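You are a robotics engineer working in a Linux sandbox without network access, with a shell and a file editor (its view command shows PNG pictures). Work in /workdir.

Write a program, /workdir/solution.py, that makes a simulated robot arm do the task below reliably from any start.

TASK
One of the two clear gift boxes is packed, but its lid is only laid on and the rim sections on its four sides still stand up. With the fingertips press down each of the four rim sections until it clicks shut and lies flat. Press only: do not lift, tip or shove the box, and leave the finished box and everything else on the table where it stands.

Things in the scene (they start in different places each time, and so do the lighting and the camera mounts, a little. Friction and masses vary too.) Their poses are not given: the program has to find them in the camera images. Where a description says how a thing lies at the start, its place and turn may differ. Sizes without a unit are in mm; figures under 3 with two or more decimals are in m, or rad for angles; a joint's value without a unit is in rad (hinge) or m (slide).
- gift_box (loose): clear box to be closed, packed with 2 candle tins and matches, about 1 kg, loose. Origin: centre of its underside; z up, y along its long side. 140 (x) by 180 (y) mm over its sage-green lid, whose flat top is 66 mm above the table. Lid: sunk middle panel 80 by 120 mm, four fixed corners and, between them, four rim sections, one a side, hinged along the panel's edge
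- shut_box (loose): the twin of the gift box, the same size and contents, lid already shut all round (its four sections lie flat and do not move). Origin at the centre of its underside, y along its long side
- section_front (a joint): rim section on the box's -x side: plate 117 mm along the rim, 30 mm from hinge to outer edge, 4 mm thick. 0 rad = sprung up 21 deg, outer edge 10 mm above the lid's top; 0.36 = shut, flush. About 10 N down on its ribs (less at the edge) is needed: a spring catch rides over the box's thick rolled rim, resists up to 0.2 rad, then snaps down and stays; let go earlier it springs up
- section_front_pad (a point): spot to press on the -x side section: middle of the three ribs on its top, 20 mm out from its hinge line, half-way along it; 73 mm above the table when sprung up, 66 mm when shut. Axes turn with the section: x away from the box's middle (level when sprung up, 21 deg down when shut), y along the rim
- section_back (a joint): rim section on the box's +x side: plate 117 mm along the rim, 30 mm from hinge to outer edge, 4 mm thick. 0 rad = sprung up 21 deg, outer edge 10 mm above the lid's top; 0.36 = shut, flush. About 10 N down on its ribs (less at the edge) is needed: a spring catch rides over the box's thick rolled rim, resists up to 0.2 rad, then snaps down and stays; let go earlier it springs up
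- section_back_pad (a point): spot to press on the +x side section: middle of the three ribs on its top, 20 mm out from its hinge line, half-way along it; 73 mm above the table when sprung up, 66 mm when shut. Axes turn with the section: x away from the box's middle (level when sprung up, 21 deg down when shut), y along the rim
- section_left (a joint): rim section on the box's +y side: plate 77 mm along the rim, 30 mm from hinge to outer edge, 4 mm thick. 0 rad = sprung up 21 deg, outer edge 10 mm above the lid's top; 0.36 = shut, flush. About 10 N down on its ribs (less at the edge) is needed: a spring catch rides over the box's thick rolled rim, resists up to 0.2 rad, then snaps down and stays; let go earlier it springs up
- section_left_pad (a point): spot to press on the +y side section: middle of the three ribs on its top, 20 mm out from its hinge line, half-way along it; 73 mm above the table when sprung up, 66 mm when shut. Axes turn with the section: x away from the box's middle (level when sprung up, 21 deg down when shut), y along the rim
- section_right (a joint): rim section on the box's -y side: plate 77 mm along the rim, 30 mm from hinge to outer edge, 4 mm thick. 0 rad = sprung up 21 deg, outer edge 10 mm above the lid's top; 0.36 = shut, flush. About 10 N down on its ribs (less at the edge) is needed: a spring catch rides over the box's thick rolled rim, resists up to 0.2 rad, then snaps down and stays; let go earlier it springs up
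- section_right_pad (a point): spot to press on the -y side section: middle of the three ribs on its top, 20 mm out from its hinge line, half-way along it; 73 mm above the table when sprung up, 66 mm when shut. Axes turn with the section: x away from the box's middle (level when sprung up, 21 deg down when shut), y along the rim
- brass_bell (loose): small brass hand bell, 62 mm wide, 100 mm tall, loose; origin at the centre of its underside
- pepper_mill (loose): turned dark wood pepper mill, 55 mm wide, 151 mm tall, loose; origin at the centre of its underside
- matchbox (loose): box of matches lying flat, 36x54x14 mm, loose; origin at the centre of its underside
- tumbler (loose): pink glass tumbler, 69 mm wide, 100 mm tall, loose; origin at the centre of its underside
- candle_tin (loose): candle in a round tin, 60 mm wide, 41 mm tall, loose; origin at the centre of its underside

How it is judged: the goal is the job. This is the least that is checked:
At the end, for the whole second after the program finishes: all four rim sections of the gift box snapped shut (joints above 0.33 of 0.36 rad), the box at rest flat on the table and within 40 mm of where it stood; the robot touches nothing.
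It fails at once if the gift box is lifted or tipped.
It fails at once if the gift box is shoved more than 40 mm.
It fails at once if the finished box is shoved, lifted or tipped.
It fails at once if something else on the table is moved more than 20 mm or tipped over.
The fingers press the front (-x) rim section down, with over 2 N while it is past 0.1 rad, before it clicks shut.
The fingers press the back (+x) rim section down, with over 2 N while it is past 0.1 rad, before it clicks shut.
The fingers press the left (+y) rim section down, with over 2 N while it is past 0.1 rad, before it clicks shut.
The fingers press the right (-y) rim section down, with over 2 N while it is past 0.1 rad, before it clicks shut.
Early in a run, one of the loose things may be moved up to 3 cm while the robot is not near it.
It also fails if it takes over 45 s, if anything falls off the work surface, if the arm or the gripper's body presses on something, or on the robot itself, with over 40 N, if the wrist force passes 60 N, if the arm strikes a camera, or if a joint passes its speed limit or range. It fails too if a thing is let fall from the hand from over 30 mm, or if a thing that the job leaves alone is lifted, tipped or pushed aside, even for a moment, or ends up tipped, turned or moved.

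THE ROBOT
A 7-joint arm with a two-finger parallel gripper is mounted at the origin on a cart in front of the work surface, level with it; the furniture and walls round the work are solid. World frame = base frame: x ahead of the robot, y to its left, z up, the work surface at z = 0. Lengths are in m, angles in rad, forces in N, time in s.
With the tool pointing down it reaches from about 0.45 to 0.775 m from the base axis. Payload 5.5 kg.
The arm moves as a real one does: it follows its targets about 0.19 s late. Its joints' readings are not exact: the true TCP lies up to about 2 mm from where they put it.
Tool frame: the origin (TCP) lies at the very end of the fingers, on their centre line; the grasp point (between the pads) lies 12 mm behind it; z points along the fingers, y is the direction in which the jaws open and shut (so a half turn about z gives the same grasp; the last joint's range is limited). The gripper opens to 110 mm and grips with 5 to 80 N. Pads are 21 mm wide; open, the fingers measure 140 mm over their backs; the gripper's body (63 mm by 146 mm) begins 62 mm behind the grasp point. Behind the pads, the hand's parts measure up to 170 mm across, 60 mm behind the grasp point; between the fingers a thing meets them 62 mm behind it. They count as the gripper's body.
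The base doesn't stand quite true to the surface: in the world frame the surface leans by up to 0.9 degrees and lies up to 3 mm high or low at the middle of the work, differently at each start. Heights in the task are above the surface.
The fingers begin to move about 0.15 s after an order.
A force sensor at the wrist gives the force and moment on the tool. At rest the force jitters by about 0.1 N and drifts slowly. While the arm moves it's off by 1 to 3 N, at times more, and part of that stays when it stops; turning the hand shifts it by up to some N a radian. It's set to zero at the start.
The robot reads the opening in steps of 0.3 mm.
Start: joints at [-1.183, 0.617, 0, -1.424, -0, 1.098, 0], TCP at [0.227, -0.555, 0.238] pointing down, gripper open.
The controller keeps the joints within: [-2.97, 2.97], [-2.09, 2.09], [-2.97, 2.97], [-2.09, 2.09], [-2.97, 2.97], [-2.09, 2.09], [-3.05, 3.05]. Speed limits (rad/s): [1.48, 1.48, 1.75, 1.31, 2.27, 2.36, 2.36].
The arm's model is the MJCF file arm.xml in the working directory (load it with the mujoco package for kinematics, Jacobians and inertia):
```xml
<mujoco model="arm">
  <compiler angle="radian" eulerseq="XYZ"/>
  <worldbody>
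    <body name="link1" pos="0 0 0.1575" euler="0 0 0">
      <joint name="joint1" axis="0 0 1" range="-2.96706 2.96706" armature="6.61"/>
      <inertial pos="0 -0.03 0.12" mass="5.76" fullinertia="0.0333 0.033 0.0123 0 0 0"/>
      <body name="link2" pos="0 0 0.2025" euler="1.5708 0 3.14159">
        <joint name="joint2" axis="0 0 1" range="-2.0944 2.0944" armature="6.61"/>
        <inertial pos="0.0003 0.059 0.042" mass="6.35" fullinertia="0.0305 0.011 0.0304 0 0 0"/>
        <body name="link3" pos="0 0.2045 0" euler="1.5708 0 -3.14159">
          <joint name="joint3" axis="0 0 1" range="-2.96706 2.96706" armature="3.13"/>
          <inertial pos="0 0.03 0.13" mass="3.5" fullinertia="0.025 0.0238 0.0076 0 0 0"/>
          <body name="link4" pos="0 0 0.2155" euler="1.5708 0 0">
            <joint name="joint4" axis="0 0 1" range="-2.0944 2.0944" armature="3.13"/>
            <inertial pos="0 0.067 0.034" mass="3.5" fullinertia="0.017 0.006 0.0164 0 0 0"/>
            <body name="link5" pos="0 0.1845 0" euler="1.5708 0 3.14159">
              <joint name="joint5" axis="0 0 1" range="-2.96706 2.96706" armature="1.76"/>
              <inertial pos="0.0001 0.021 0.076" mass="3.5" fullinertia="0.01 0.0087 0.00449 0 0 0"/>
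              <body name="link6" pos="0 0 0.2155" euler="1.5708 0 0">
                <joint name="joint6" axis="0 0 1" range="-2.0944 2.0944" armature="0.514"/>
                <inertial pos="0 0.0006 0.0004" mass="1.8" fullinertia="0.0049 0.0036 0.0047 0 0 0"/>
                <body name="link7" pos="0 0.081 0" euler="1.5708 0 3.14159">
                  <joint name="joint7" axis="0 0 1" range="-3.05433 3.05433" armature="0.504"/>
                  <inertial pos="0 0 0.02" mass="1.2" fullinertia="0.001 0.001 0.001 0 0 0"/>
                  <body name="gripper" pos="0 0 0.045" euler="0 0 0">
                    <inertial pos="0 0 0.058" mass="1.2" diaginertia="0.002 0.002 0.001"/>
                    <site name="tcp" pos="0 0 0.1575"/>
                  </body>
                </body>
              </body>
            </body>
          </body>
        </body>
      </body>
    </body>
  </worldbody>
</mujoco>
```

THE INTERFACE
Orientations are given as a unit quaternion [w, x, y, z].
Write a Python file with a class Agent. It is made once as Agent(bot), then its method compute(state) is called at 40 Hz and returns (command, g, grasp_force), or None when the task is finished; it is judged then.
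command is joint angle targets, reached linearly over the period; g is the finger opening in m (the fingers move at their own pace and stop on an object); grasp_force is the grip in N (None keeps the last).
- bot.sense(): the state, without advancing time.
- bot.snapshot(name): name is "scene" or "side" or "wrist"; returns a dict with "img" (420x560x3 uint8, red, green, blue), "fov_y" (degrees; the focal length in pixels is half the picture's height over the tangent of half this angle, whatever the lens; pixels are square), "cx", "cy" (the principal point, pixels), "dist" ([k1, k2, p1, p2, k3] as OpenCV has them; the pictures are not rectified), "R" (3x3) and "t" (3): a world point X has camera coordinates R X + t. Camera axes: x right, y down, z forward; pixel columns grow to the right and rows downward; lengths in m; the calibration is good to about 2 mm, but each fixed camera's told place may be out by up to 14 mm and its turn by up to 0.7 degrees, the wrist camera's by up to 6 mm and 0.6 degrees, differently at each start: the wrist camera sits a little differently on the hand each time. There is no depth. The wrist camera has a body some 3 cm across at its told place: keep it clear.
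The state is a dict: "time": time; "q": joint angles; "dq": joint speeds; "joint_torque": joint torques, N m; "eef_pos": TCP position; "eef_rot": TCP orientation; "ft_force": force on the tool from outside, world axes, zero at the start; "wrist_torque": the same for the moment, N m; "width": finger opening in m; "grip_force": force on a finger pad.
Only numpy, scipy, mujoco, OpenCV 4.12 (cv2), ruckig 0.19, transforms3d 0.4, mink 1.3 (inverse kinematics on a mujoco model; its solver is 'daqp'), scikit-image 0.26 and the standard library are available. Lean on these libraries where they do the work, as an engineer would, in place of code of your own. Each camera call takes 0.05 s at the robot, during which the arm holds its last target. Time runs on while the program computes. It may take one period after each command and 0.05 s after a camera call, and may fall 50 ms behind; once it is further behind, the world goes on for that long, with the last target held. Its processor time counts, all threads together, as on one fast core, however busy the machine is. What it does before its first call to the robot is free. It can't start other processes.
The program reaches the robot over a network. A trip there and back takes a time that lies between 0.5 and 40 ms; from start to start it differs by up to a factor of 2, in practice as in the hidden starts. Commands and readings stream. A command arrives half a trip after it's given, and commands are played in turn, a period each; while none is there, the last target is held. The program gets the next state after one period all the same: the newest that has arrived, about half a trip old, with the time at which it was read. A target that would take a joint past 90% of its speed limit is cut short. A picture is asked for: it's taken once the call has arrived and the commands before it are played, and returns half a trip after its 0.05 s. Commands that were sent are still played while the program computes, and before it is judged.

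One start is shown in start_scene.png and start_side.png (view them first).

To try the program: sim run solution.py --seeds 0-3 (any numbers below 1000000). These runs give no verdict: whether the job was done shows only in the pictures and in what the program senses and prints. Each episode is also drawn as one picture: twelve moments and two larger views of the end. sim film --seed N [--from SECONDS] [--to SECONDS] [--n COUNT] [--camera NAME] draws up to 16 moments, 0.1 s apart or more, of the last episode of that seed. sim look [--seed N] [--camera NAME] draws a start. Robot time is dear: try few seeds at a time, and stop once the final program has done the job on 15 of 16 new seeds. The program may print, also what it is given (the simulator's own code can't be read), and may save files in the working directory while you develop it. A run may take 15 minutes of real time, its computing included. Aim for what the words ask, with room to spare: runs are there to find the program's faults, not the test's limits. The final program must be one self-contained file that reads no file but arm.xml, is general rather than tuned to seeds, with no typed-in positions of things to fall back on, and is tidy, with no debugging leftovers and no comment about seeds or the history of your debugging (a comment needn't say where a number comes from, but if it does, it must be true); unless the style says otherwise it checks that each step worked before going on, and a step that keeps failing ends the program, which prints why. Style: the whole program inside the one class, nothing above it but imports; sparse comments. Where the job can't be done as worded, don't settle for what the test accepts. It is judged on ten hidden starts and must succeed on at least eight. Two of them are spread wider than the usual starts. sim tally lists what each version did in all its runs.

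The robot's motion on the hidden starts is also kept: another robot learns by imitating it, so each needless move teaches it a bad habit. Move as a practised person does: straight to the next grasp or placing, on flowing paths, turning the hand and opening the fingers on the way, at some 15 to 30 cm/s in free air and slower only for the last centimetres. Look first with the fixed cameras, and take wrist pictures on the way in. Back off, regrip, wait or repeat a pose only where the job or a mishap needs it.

View /workdir/start_scene.png

View /workdir/start_side.png

```bash
cd /workdir; ls -la; sim --help; cat arm.xml | head -5; nproc; python -c "import cv2,sys;print(cv2.__version__,sys.version)"
```

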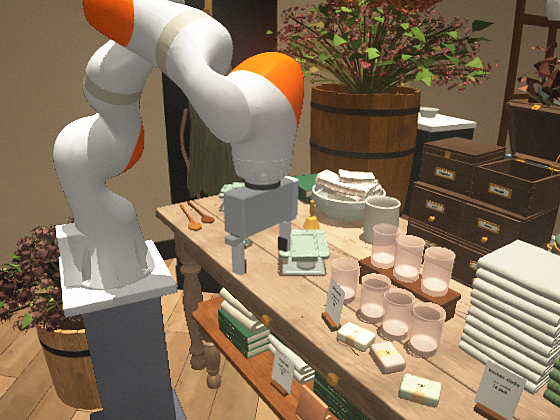

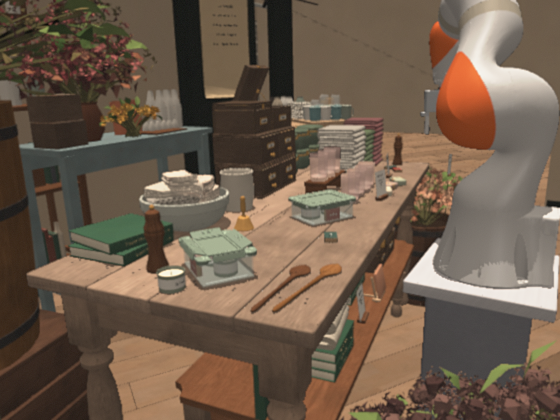

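```text
total 800
drwxr-xr-x  3 agent agent   4096 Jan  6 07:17 .
drwxr-xr-x 23 root  root    4096 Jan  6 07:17 ..
-rw-r--r--  1 agent agent   2241 Jan  1  1970 arm.xml
drwxr-xr-x  2 agent agent   4096 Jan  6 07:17 pics
-rw-r--r--  1 agent agent 466741 Jan  1  1970 start_scene.png
-rw-r--r--  1 agent agent 332801 Jan  1  1970 start_side.png
usage: sim [-h] {run,look,film,tally} ...

positional arguments:
  {run,look,film,tally}

options:
  -h, --help            show this help message and exit
<mujoco model="arm">
  <compiler angle="radian" eulerseq="XYZ"/>
  <worldbody>
    <body name="link1" pos="0 0 0.1575" euler="0 0 0">
      <joint name="joint1" axis="0 0 1" range="-2.96706 2.96706" armature="6.61"/>
4
4.12.0 3.13.15 (main, Aug  5 2026, 12:25:43) [GCC 15.3.0]
```

```bash
cd /workdir; for c in run look film tally; do sim $c --help; done; ls pics
cat > probe.py <<'E'
import numpy as np, cv2, pickle, time
class Agent:
    def __init__(s,bot):
        s.bot=bot
        d={n:bot.snapshot(n) for n in ("scene","side","wrist")}
        d['state']=bot.sense()
        np.set_printoptions(precision=4,suppress=True)
        for n in ("scene","side","wrist"):
            v=d[n];print(n,{k:x for k,x in v.items() if k!='img'}, -np.array(v['R']).T@v['t'])
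        print(d['state'])
        pickle.dump(d,open('data/p_%d.pkl'%(time.time()*1000),'wb'))
    def compute(s,st): return None
E
mkdir -p data; sim run probe.py --seeds 0-1
```

```text
usage: sim run [-h] [--seeds SEEDS] [--film] program

positional arguments:
  program

options:
  -h, --help     show this help message and exit
  --seeds SEEDS
  --film
usage: sim look [-h] [--seed SEED] [--camera CAMERA]

options:
  -h, --help       show this help message and exit
  --seed SEED
  --camera CAMERA
usage: sim film [-h] [--seed SEED] [--from START] [--to STOP] [--n N]
                [--camera CAMERA]

options:
  -h, --help       show this help message and exit
  --seed SEED
  --from START
  --to STOP
  --n N
  --camera CAMERA
usage: sim tally [-h] [program]

positional arguments:
  program

options:
  -h, --help  show this help message and exit
seed 0: ran (1.46 s)
  peaks (forces smoothed over 0.04 s; joint_speed as a share of its limit): {'wrist_N': 0.02, 'joint_speed': 0.0}
  printed:
    scene {'fov_y': 50.59490613269564, 'cx': 272.0622080251573, 'cy': 209.04177224839597, 'dist': array([-0.123,  0.   ,  0.   ,  0.   ,  0.   ]), 'R': array([[ 0.8905, -0.4532, -0.0394],
           [-0.1942, -0.3004, -0.9338],
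           [ 0.4114,  0.8393, -0.3555]]), 't': array([-0.4756,  0.1821,  1.305 ])} [-0.078  -1.2561  0.6152]
    side {'fov_y': 48.843933165948975, 'cx': 282.52519492104386, 'cy': 206.97192448480288, 'dist': array([-0.0446,  0.    ,  0.    ,  0.    ,  0.    ]), 'R': array([[-0.8522, -0.523 , -0.016 ],
           [-0.1288,  0.2394, -0.9623],
           [ 0.5072, -0.818 , -0.2714]]), 't': array([0.46  , 0.1286, 1.0785])} [-0.1384  1.0921  0.4238]
    wrist {'fov_y': 67.02989075463522, 'cx': 281.67108267553385, 'cy': 210.31227094084133, 'dist': array([-0.0429,  0.    ,  0.    ,  0.    ,  0.    ]), 'R': array([[-0.9256, -0.3784,  0.0004],
           [-0.3622,  0.8861,  0.2891],
           [-0.1098,  0.2674, -0.9573]]), 't': array([-0.0218,  0.5378,  0.5548])} [ 0.2355 -0.6332  0.3756]
    {'time': 0.1583, 'q': array([-1.183 ,  0.6173, -0.    , -1.4244, -0.    ,  1.0983, -0.    ]), 'dq': array([-0.0002, -0.0001, -0.0009,  0.0007,  0.0021,  0.0016,  0.0015]), 'joint_torque': array([ -0.1447, -60.0411,  -0.5914,  24.842 ,  -0.6251,  -0.0541,
            -0.0057]), 'eef_pos': array([ 0.2269, -0.5555,  0.2375]), 'eef_rot': array([ 0.0007,  0.5576,  0.8301, -0.0004]), 'ft_force': array([-0.1156,  0.0828, -0.1389]), 'wrist_torque': array([-0.0061,  0.0038, -0.0047]), 'grip_force': 0.0, 'width': 0.110526}
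seed 1: ran (1.53 s, 0.07 s of it while the program computed)
  peaks (forces smoothed over 0.04 s; joint_speed as a share of its limit): {'wrist_N': 0.03, 'joint_speed': 0.0}
  printed:
    scene {'fov_y': 50.59490613269564, 'cx': 272.0622080251573, 'cy': 209.04177224839597, 'dist': array([-0.123,  0.   ,  0.   ,  0.   ,  0.   ]), 'R': array([[ 0.8933, -0.4492, -0.0137],
           [-0.1776, -0.3248, -0.929 ],
           [ 0.4128,  0.8323, -0.3699]]), 't': array([-0.4984,  0.1734,  1.2762])} [-0.0508 -1.2297  0.6263]
    side {'fov_y': 48.843933165948975, 'cx': 282.52519492104386, 'cy': 206.97192448480288, 'dist': array([-0.0446,  0.    ,  0.    ,  0.    ,  0.    ]), 'R': array([[-0.8628, -0.5056,  0.0069],
           [-0.1507,  0.2441, -0.958 ],
           [ 0.4826, -0.8275, -0.2868]]), 't': array([0.4537, 0.1388, 1.0931])} [-0.1152  1.1001  0.4433]
    wrist {'fov_y': 67.02989075463522, 'cx': 281.67108267553385, 'cy': 210.31227094084133, 'dist': array([-0.0429,  0.    ,  0.    ,  0.    ,  0.    ]), 'R': array([[-0.9256, -0.3784,  0.0004],
           [-0.3622,  0.8861,  0.2891],
           [-0.1098,  0.2674, -0.9573]]), 't': array([-0.0218,  0.5378,  0.5548])} [ 0.2355 -0.6332  0.3757]
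    {'time': 0.2333, 'q': array([-1.183 ,  0.6173,  0.    , -1.4244,  0.    ,  1.0983, -0.    ]), 'dq': array([-0.0005, -0.0005,  0.0005,  0.0026, -0.0018,  0.0006, -0.0008]), 'joint_torque': array([  0.7407, -60.1524,  -0.1272,  24.7656,  -0.6129,   0.0061,
             0.0115]), 'eef_pos': array([ 0.2269, -0.5555,  0.2375]), 'eef_rot': array([ 0.0007,  0.5576,  0.8301, -0.0004]), 'ft_force': array([ 0.0228, -0.1086,  0.0453]), 'wrist_torque': array([-0.0043,  0.0067,  0.0099]), 'grip_force': 0.0, 'width': 0.110526}
2 run
```

```bash
cd /workdir; sed -i '/print/d' probe.py; sed -i 's/v=d\[n\].*//' probe.py; python - <<'E'
open('probe.py','w').write('''import pickle, time
class Agent:
    def __init__(s,bot):
        d={n:bot.snapshot(n) for n in ("scene","side","wrist")}
        d['state']=bot.sense()
        pickle.dump(d,open('data/p_%d.pkl'%(time.time()*1000),'wb'))
        print(time.time())
    def compute(s,st): return None
''')
E
sim run probe.py --seeds 2-11 | grep -v peaks; ls data pics; sim look --seed 0 --camera wrist
```

```text
seed 2: ran (1.55 s, 0.09 s of it while the program computed)
  printed:
    1799220020.372112
seed 3: ran (1.57 s, 0.11 s of it while the program computed)
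  printed:
    1799220018.1862805
seed 4: ran (1.46 s)
  printed:
    1799220022.4149797
seed 5: ran (1.46 s)
  printed:
    1799220017.9812431
seed 6: ran (1.51 s, 0.05 s of it while the program computed)
  printed:
    1799220031.8284092
seed 7: ran (1.46 s)
  printed:
    1799220034.521771
seed 8: ran (1.46 s)
  printed:
    1799220037.1139488
seed 9: ran (1.53 s, 0.07 s of it while the program computed)
  printed:
    1799220039.2103221
seed 10: ran (1.46 s)
  printed:
    1799220041.1440618
seed 11: ran (1.46 s)
  printed:
    1799220042.683583
10 run
data:
p_1799219961437.pkl
p_1799219965322.pkl
p_1799220017775.pkl
p_1799220018168.pkl
p_1799220020364.pkl
p_1799220022360.pkl
p_1799220031688.pkl
p_1799220034518.pkl
p_1799220037107.pkl
p_1799220039207.pkl
p_1799220041132.pkl
p_1799220042665.pkl

pics:
picture: /workdir/pics/look_1.png
```

```bash
cd /workdir; cd data; i=0; for s in 0 1 5 3 2 4 6 7 8 9 10 11; do f=$(ls p_*.pkl | head -1); mv $f s$s.pkl; done; cd ..; cat > mont.py <<'E'
import pickle,cv2,numpy as np
for n,(x0,x1,y0,y1) in dict(scene=(150,410,140,320),side=(120,400,150,330)).items():
    ims=[]
    for s in range(12):
        d=pickle.load(open(f'data/s{s}.pkl','rb'))
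        im=cv2.resize(d[n]['img'][y0:y1,x0:x1,::-1],None,fx=2,fy=2,interpolation=cv2.INTER_CUBIC)
        cv2.putText(im,str(s),(5,20),0,.7,(0,255,255),2);ims.append(im)
    cv2.imwrite(f'm_{n}.png',np.vstack([np.hstack(ims[i:i+3]) for i in range(0,12,3)]))
E
python mont.py
```

View /workdir/m_scene.png

View /workdir/m_side.png

View /workdir/pics/look_1.png

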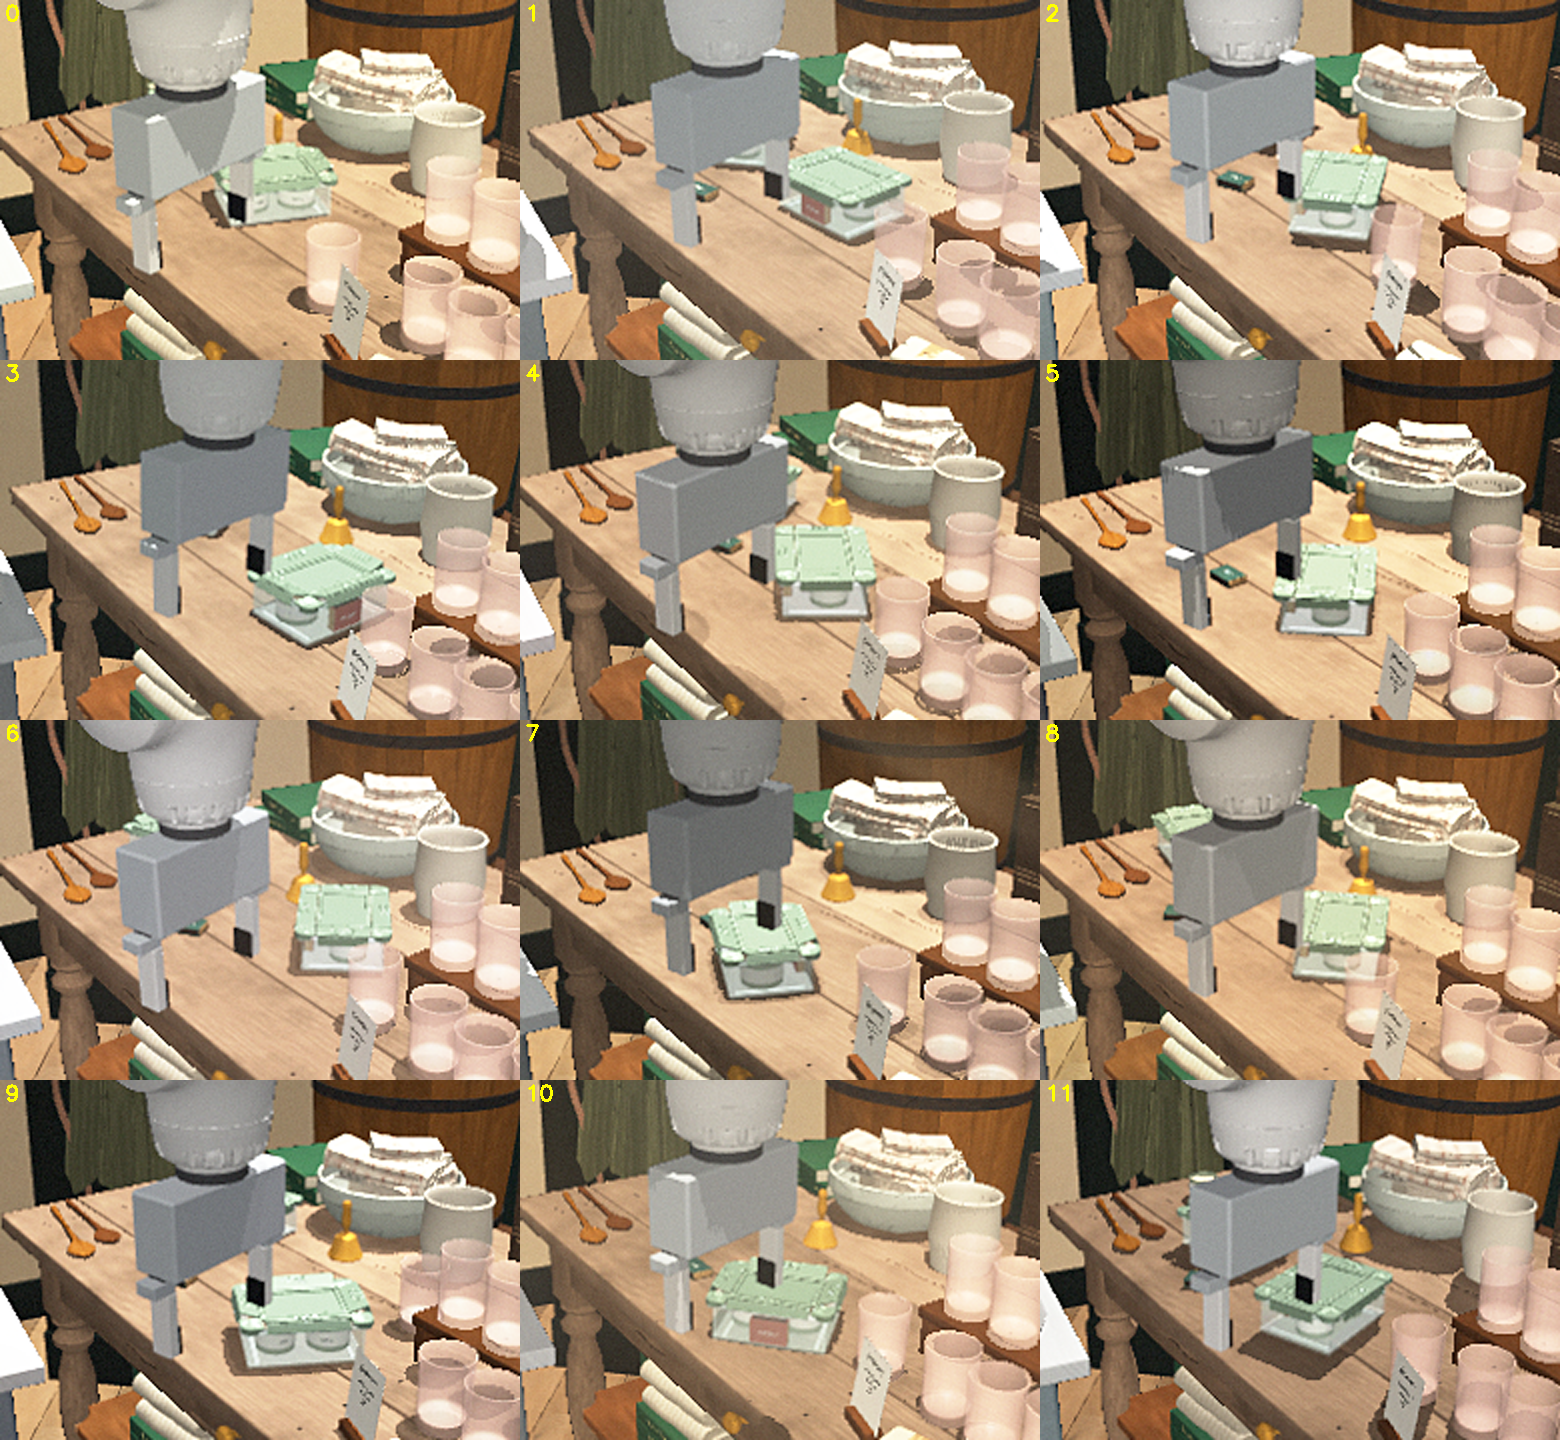

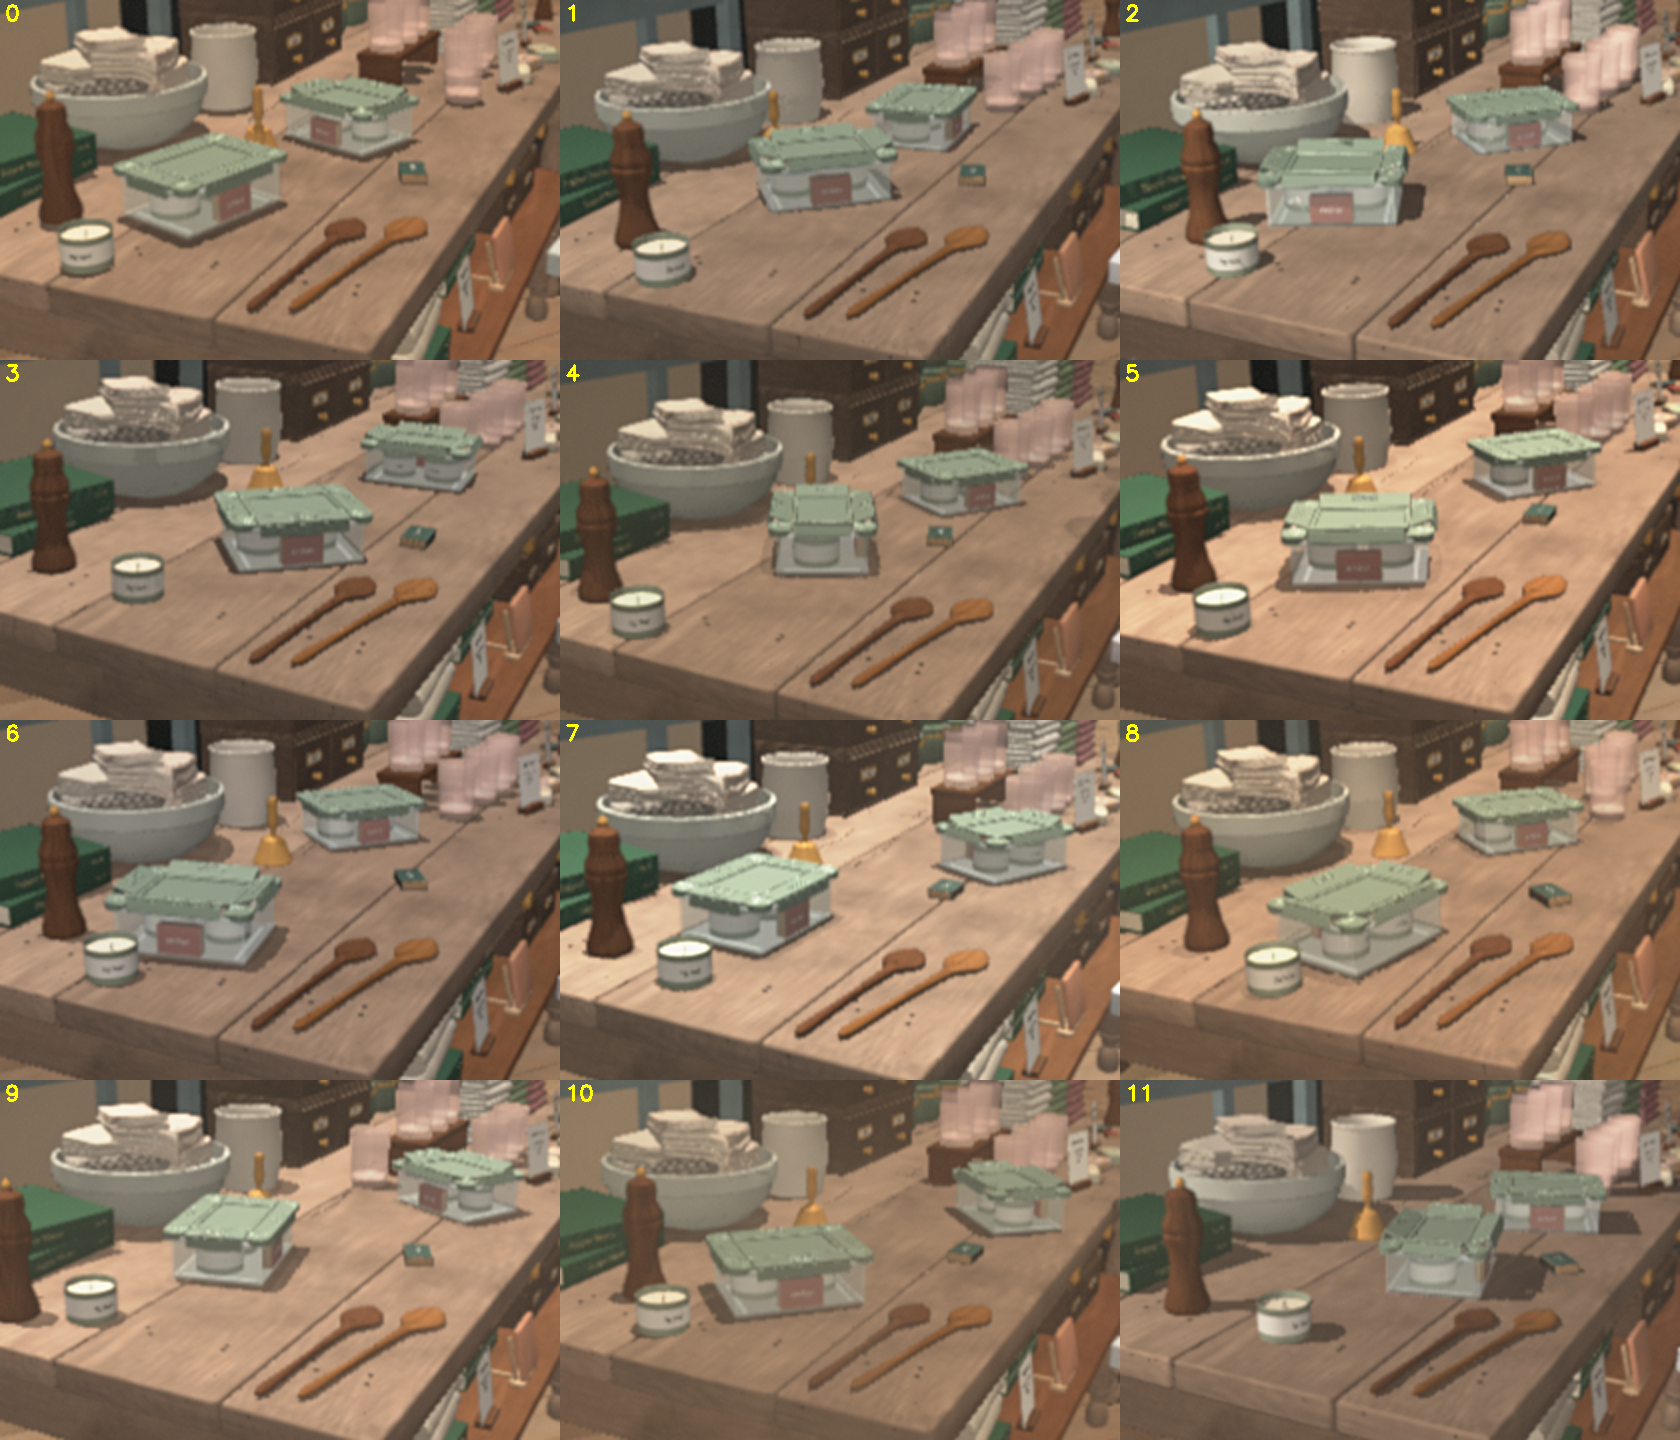

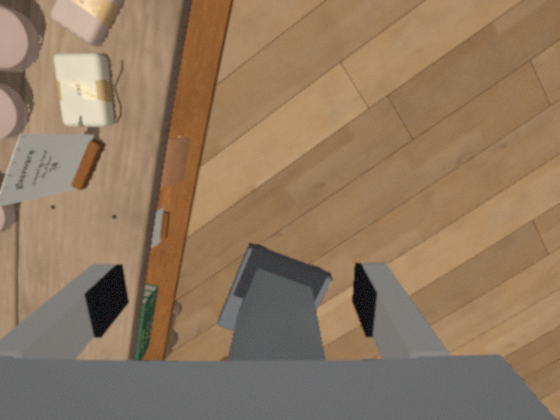

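```bash
cd /workdir; cat > ut.py <<'E'
import pickle,cv2,numpy as np
def proj(c,X):
    P=np.asarray(X)@np.array(c['R']).T+c['t']; u=P[...,:2]/P[...,2:]; r=(u*u).sum(-1,keepdims=True)
    f=210/np.tan(np.radians(c['fov_y'])/2)
    return u*(1+c['dist'][0]*r)*f+[c['cx'],c['cy']]
def ortho(c,z,x0=.3,x1=.95,y0=-.45,y1=.6,res=.002):
    X,Y=np.meshgrid(np.arange(x1,x0,-res),np.arange(y1,y0,-res),indexing='ij')
    uv=proj(c,np.stack([X,Y,0*X+z],-1)).astype('f4')
    return cv2.remap(c['img'],uv[...,0],uv[...,1],cv2.INTER_CUBIC)
E
python - <<'E'
from ut import *
rows=[]
for s in (0,1,7,11):
    d=pickle.load(open(f'data/s{s}.pkl','rb'))
    r=[ortho(d['side'],.066),ortho(d['scene'],.066),ortho(d['side'],0)]
    for im in r:
        for y in np.arange(-.4,.6,.1):
            for x in np.arange(.4,.95,.1): cv2.circle(im,(int((.6-y)/.002),int((.95-x)/.002)),2,(255,0,0) if abs(y)>.01 else (0,0,255),-1)
    rows.append(np.hstack(r))
cv2.imwrite('o.png',np.vstack(rows)[...,::-1])
d=pickle.load(open('data/s5.pkl','rb'));e=pickle.load(open('data/s7.pkl','rb'))
cv2.imwrite('z.png',np.vstack([cv2.resize(x['side']['img'][180:300,160:380,::-1],None,fx=6,fy=6,interpolation=cv2.INTER_CUBIC) for x in (d,e)]))
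E
```

View /workdir/o.png

View /workdir/z.png

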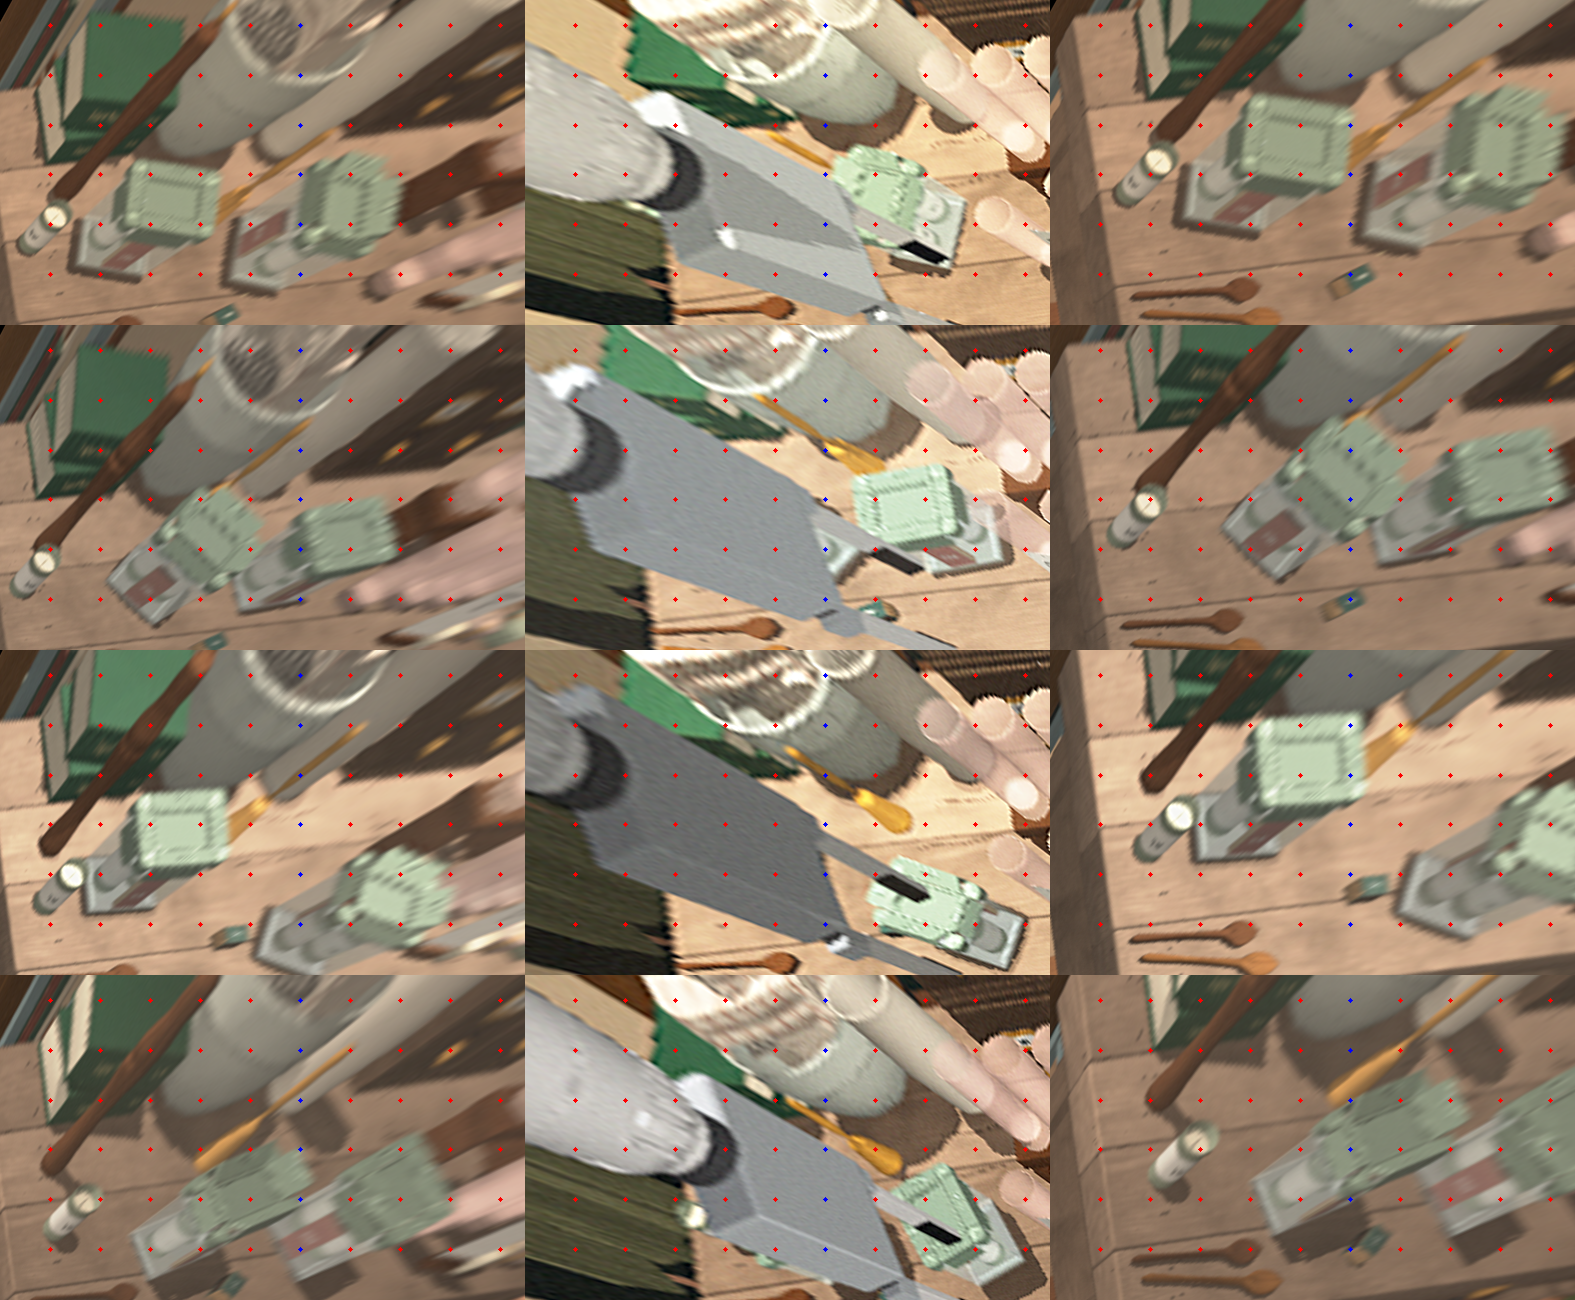

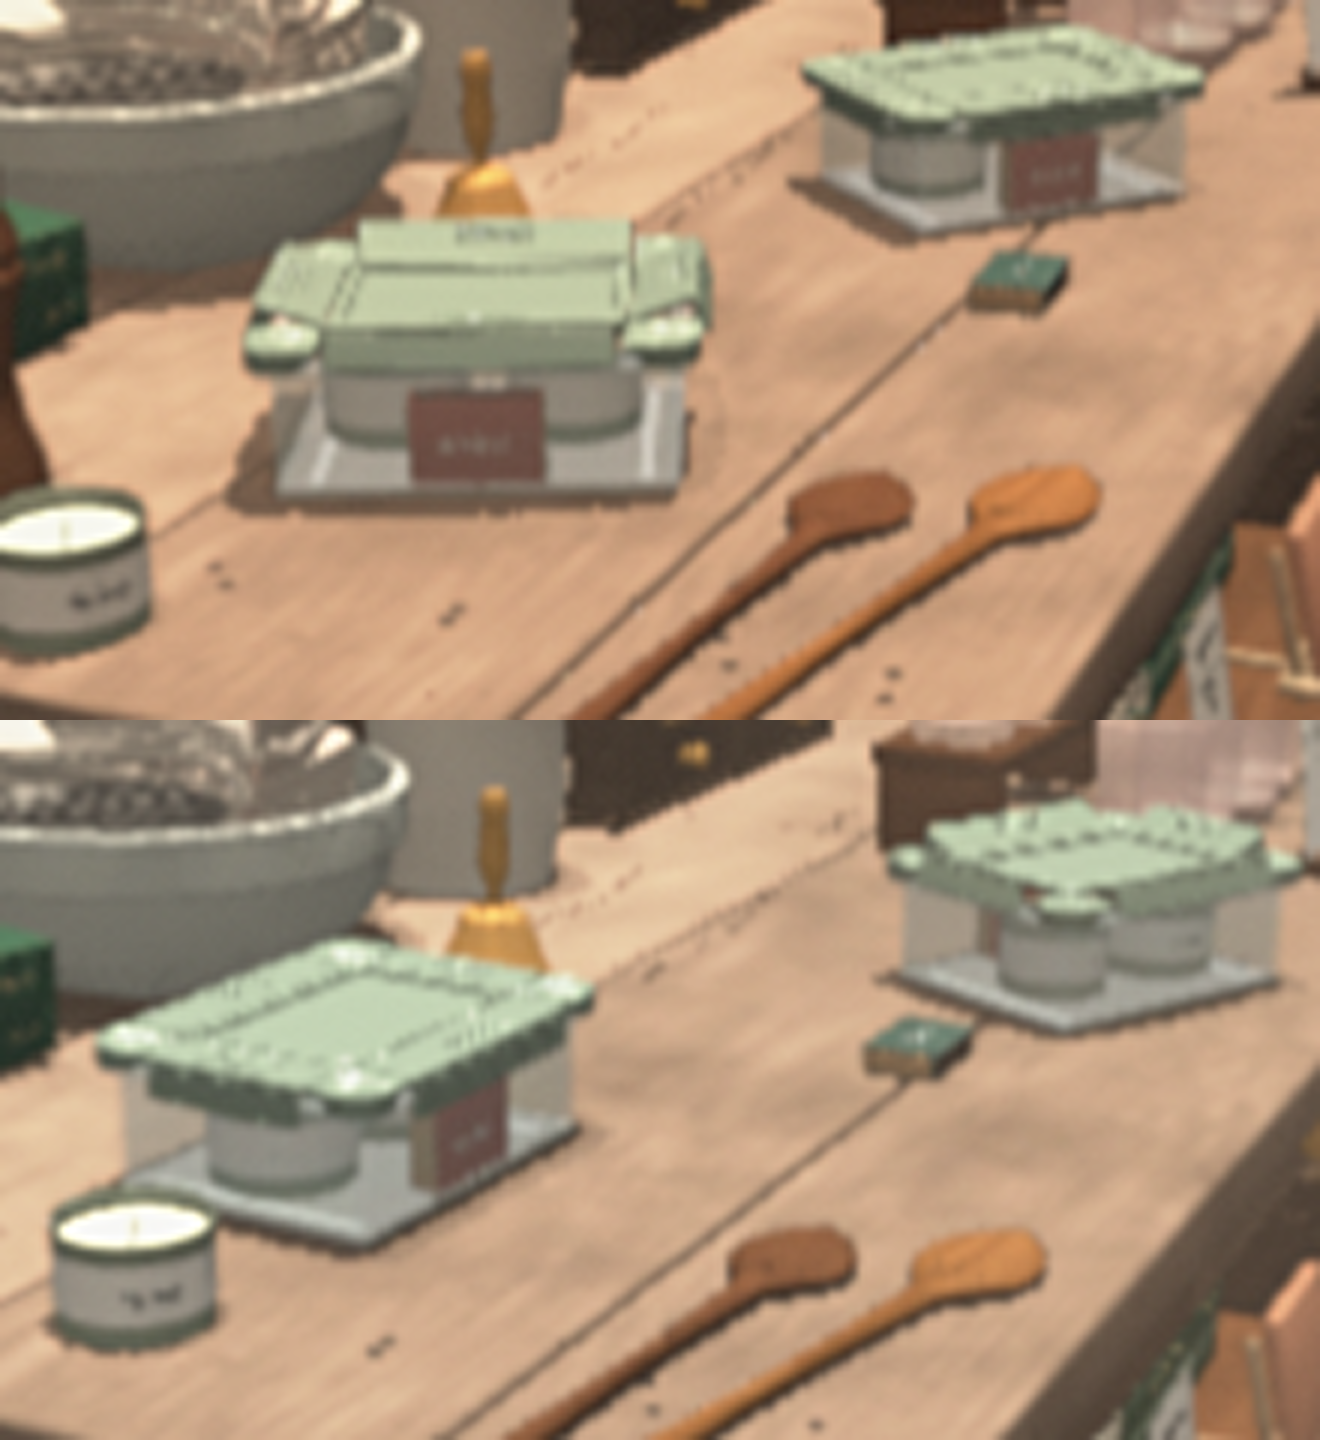

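```bash
cd /workdir; cat > survey.py <<'E'
import pickle, time, numpy as np, mujoco, mink
from ruckig import Ruckig, InputParameter, OutputParameter, Result
class Agent:
    def __init__(s,bot):
        s.bot=bot
        s.m=mujoco.MjModel.from_xml_path('arm.xml'); s.cfg=mink.Configuration(s.m)
        s.task=mink.FrameTask('tcp','site',1.0,0.1); s.post=mink.PostureTask(s.m,[0,0,.02,0,0,0,0]); s.post.set_target(np.zeros(7))
        s.lim=[mink.ConfigurationLimit(s.m)]
        st=bot.sense(); s.cfg.update(st['q'])
        T=s.cfg.get_transform_frame_to_world('tcp','site'); R=T.rotation().as_matrix()
        s.otg=Ruckig(4,.025); s.i=InputParameter(4); s.o=OutputParameter(4)
        s.i.current_position=[*T.translation(),np.arctan2(-R[1,0],-R[0,0])]
        s.i.max_velocity=[.25,.25,.2,1];s.i.max_acceleration=[.8,.8,.8,3];s.i.max_jerk=[5,5,5,20]
        s.pics=[];s.log=[];s.g=s.run()
    def snap(s,n):
        d=s.bot.snapshot(n);d['name']=n;d['st']=s.bot.sense();s.pics.append(d)
    def go(s,p,every=0):
        s.i.target_position=p;k=0
        while True:
            r=s.otg.update(s.i,s.o);s.o.pass_to_input(s.i);yield
            k+=1
            if every and k%every==0:s.snap('wrist')
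            if r!=Result.Working:break
    def run(s):
        s.snap('side');s.snap('scene')
        for p in ([.53,-.13,.24,-.1],[.53,.25,.24,.2]):
            yield from s.go(p,20)
            for _ in range(16):yield
            s.snap('wrist');s.snap('scene');s.snap('side')
        pickle.dump((s.pics,s.log),open('data/v_%d.pkl'%(time.time()*1000),'wb'))
    def compute(s,st):
        try:next(s.g)
        except StopIteration:return None
        p=s.i.current_position;c,n=np.cos(p[3]),np.sin(p[3])
        R=np.array([[-c,-n,0],[-n,c,0],[0,0,-1]])
        s.task.set_target(mink.SE3.from_rotation_and_translation(mink.SO3.from_matrix(R),np.array(p[:3])))
        t=time.process_time()
        for _ in range(2):
            s.cfg.integrate_inplace(mink.solve_ik(s.cfg,[s.task,s.post],.025,'daqp',1e-6,limits=s.lim),.025)
        s.log.append((st,p,time.process_time()-t))
        return s.cfg.q.copy(),0.,20
E
for s in 0 5 7 11; do sim run survey.py --seeds $s; mv data/v_* data/v$s.pkl; done
python - <<'E'
from ut import *
for s in (0,5):
    P,L=pickle.load(open(f'data/v{s}.pkl','rb'))
    print([ (p['name'],round(p['st']['time'],2)) for p in P], np.mean([l[2] for l in L]))
    ims=[p['img'] for p in P if p['name']=='wrist']+[p['img'] for p in P if p['name']=='scene'][1:]
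    ims=(ims+[0*ims[0]]*9)[:9]
    cv2.imwrite(f'w{s}.png',np.vstack([np.hstack(ims[i:i+3]) for i in (0,3,6)])[...,::-1])
E
```

View /workdir/w0.png

View /workdir/w5.png

```text
seed 0: ran (7.11 s)
  peaks (forces smoothed over 0.04 s; joint_speed as a share of its limit): {'wrist_N': 2.05, 'joint_speed': 0.39}
seed 0 drawn, picture: /workdir/pics/film_13_0.png
1 run
seed 5: ran (7.12 s)
  peaks (forces smoothed over 0.04 s; joint_speed as a share of its limit): {'wrist_N': 2.05, 'joint_speed': 0.39}
seed 5 drawn, picture: /workdir/pics/film_14_5.png
1 run
seed 7: ran (7.11 s)
  peaks (forces smoothed over 0.04 s; joint_speed as a share of its limit): {'wrist_N': 2.12, 'joint_speed': 0.39}
seed 7 drawn, picture: /workdir/pics/film_15_7.png
1 run
seed 11: ran (7.11 s)
  peaks (forces smoothed over 0.04 s; joint_speed as a share of its limit): {'wrist_N': 2.05, 'joint_speed': 0.39}
seed 11 drawn, picture: /workdir/pics/film_16_11.png
1 run
[('side', 0.05), ('scene', 0.1), ('wrist', 0.66), ('wrist', 1.21), ('wrist', 1.76), ('wrist', 2.31), ('wrist', 2.94), ('scene', 2.99), ('side', 3.04), ('wrist', 3.59), ('wrist', 4.15), ('wrist', 4.7), ('wrist', 5.25), ('wrist', 5.7), ('scene', 5.76), ('side', 5.81)] 0.00019579554773869388
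[('side', 0.05), ('scene', 0.11), ('wrist', 0.66), ('wrist', 1.21), ('wrist', 1.77), ('wrist', 2.32), ('wrist', 2.94), ('scene', 3.0), ('side', 3.05), ('wrist', 3.6), ('wrist', 4.16), ('wrist', 4.71), ('wrist', 5.26), ('wrist', 5.72), ('scene', 5.77), ('side', 5.82)] 0.0002112256281407047
```

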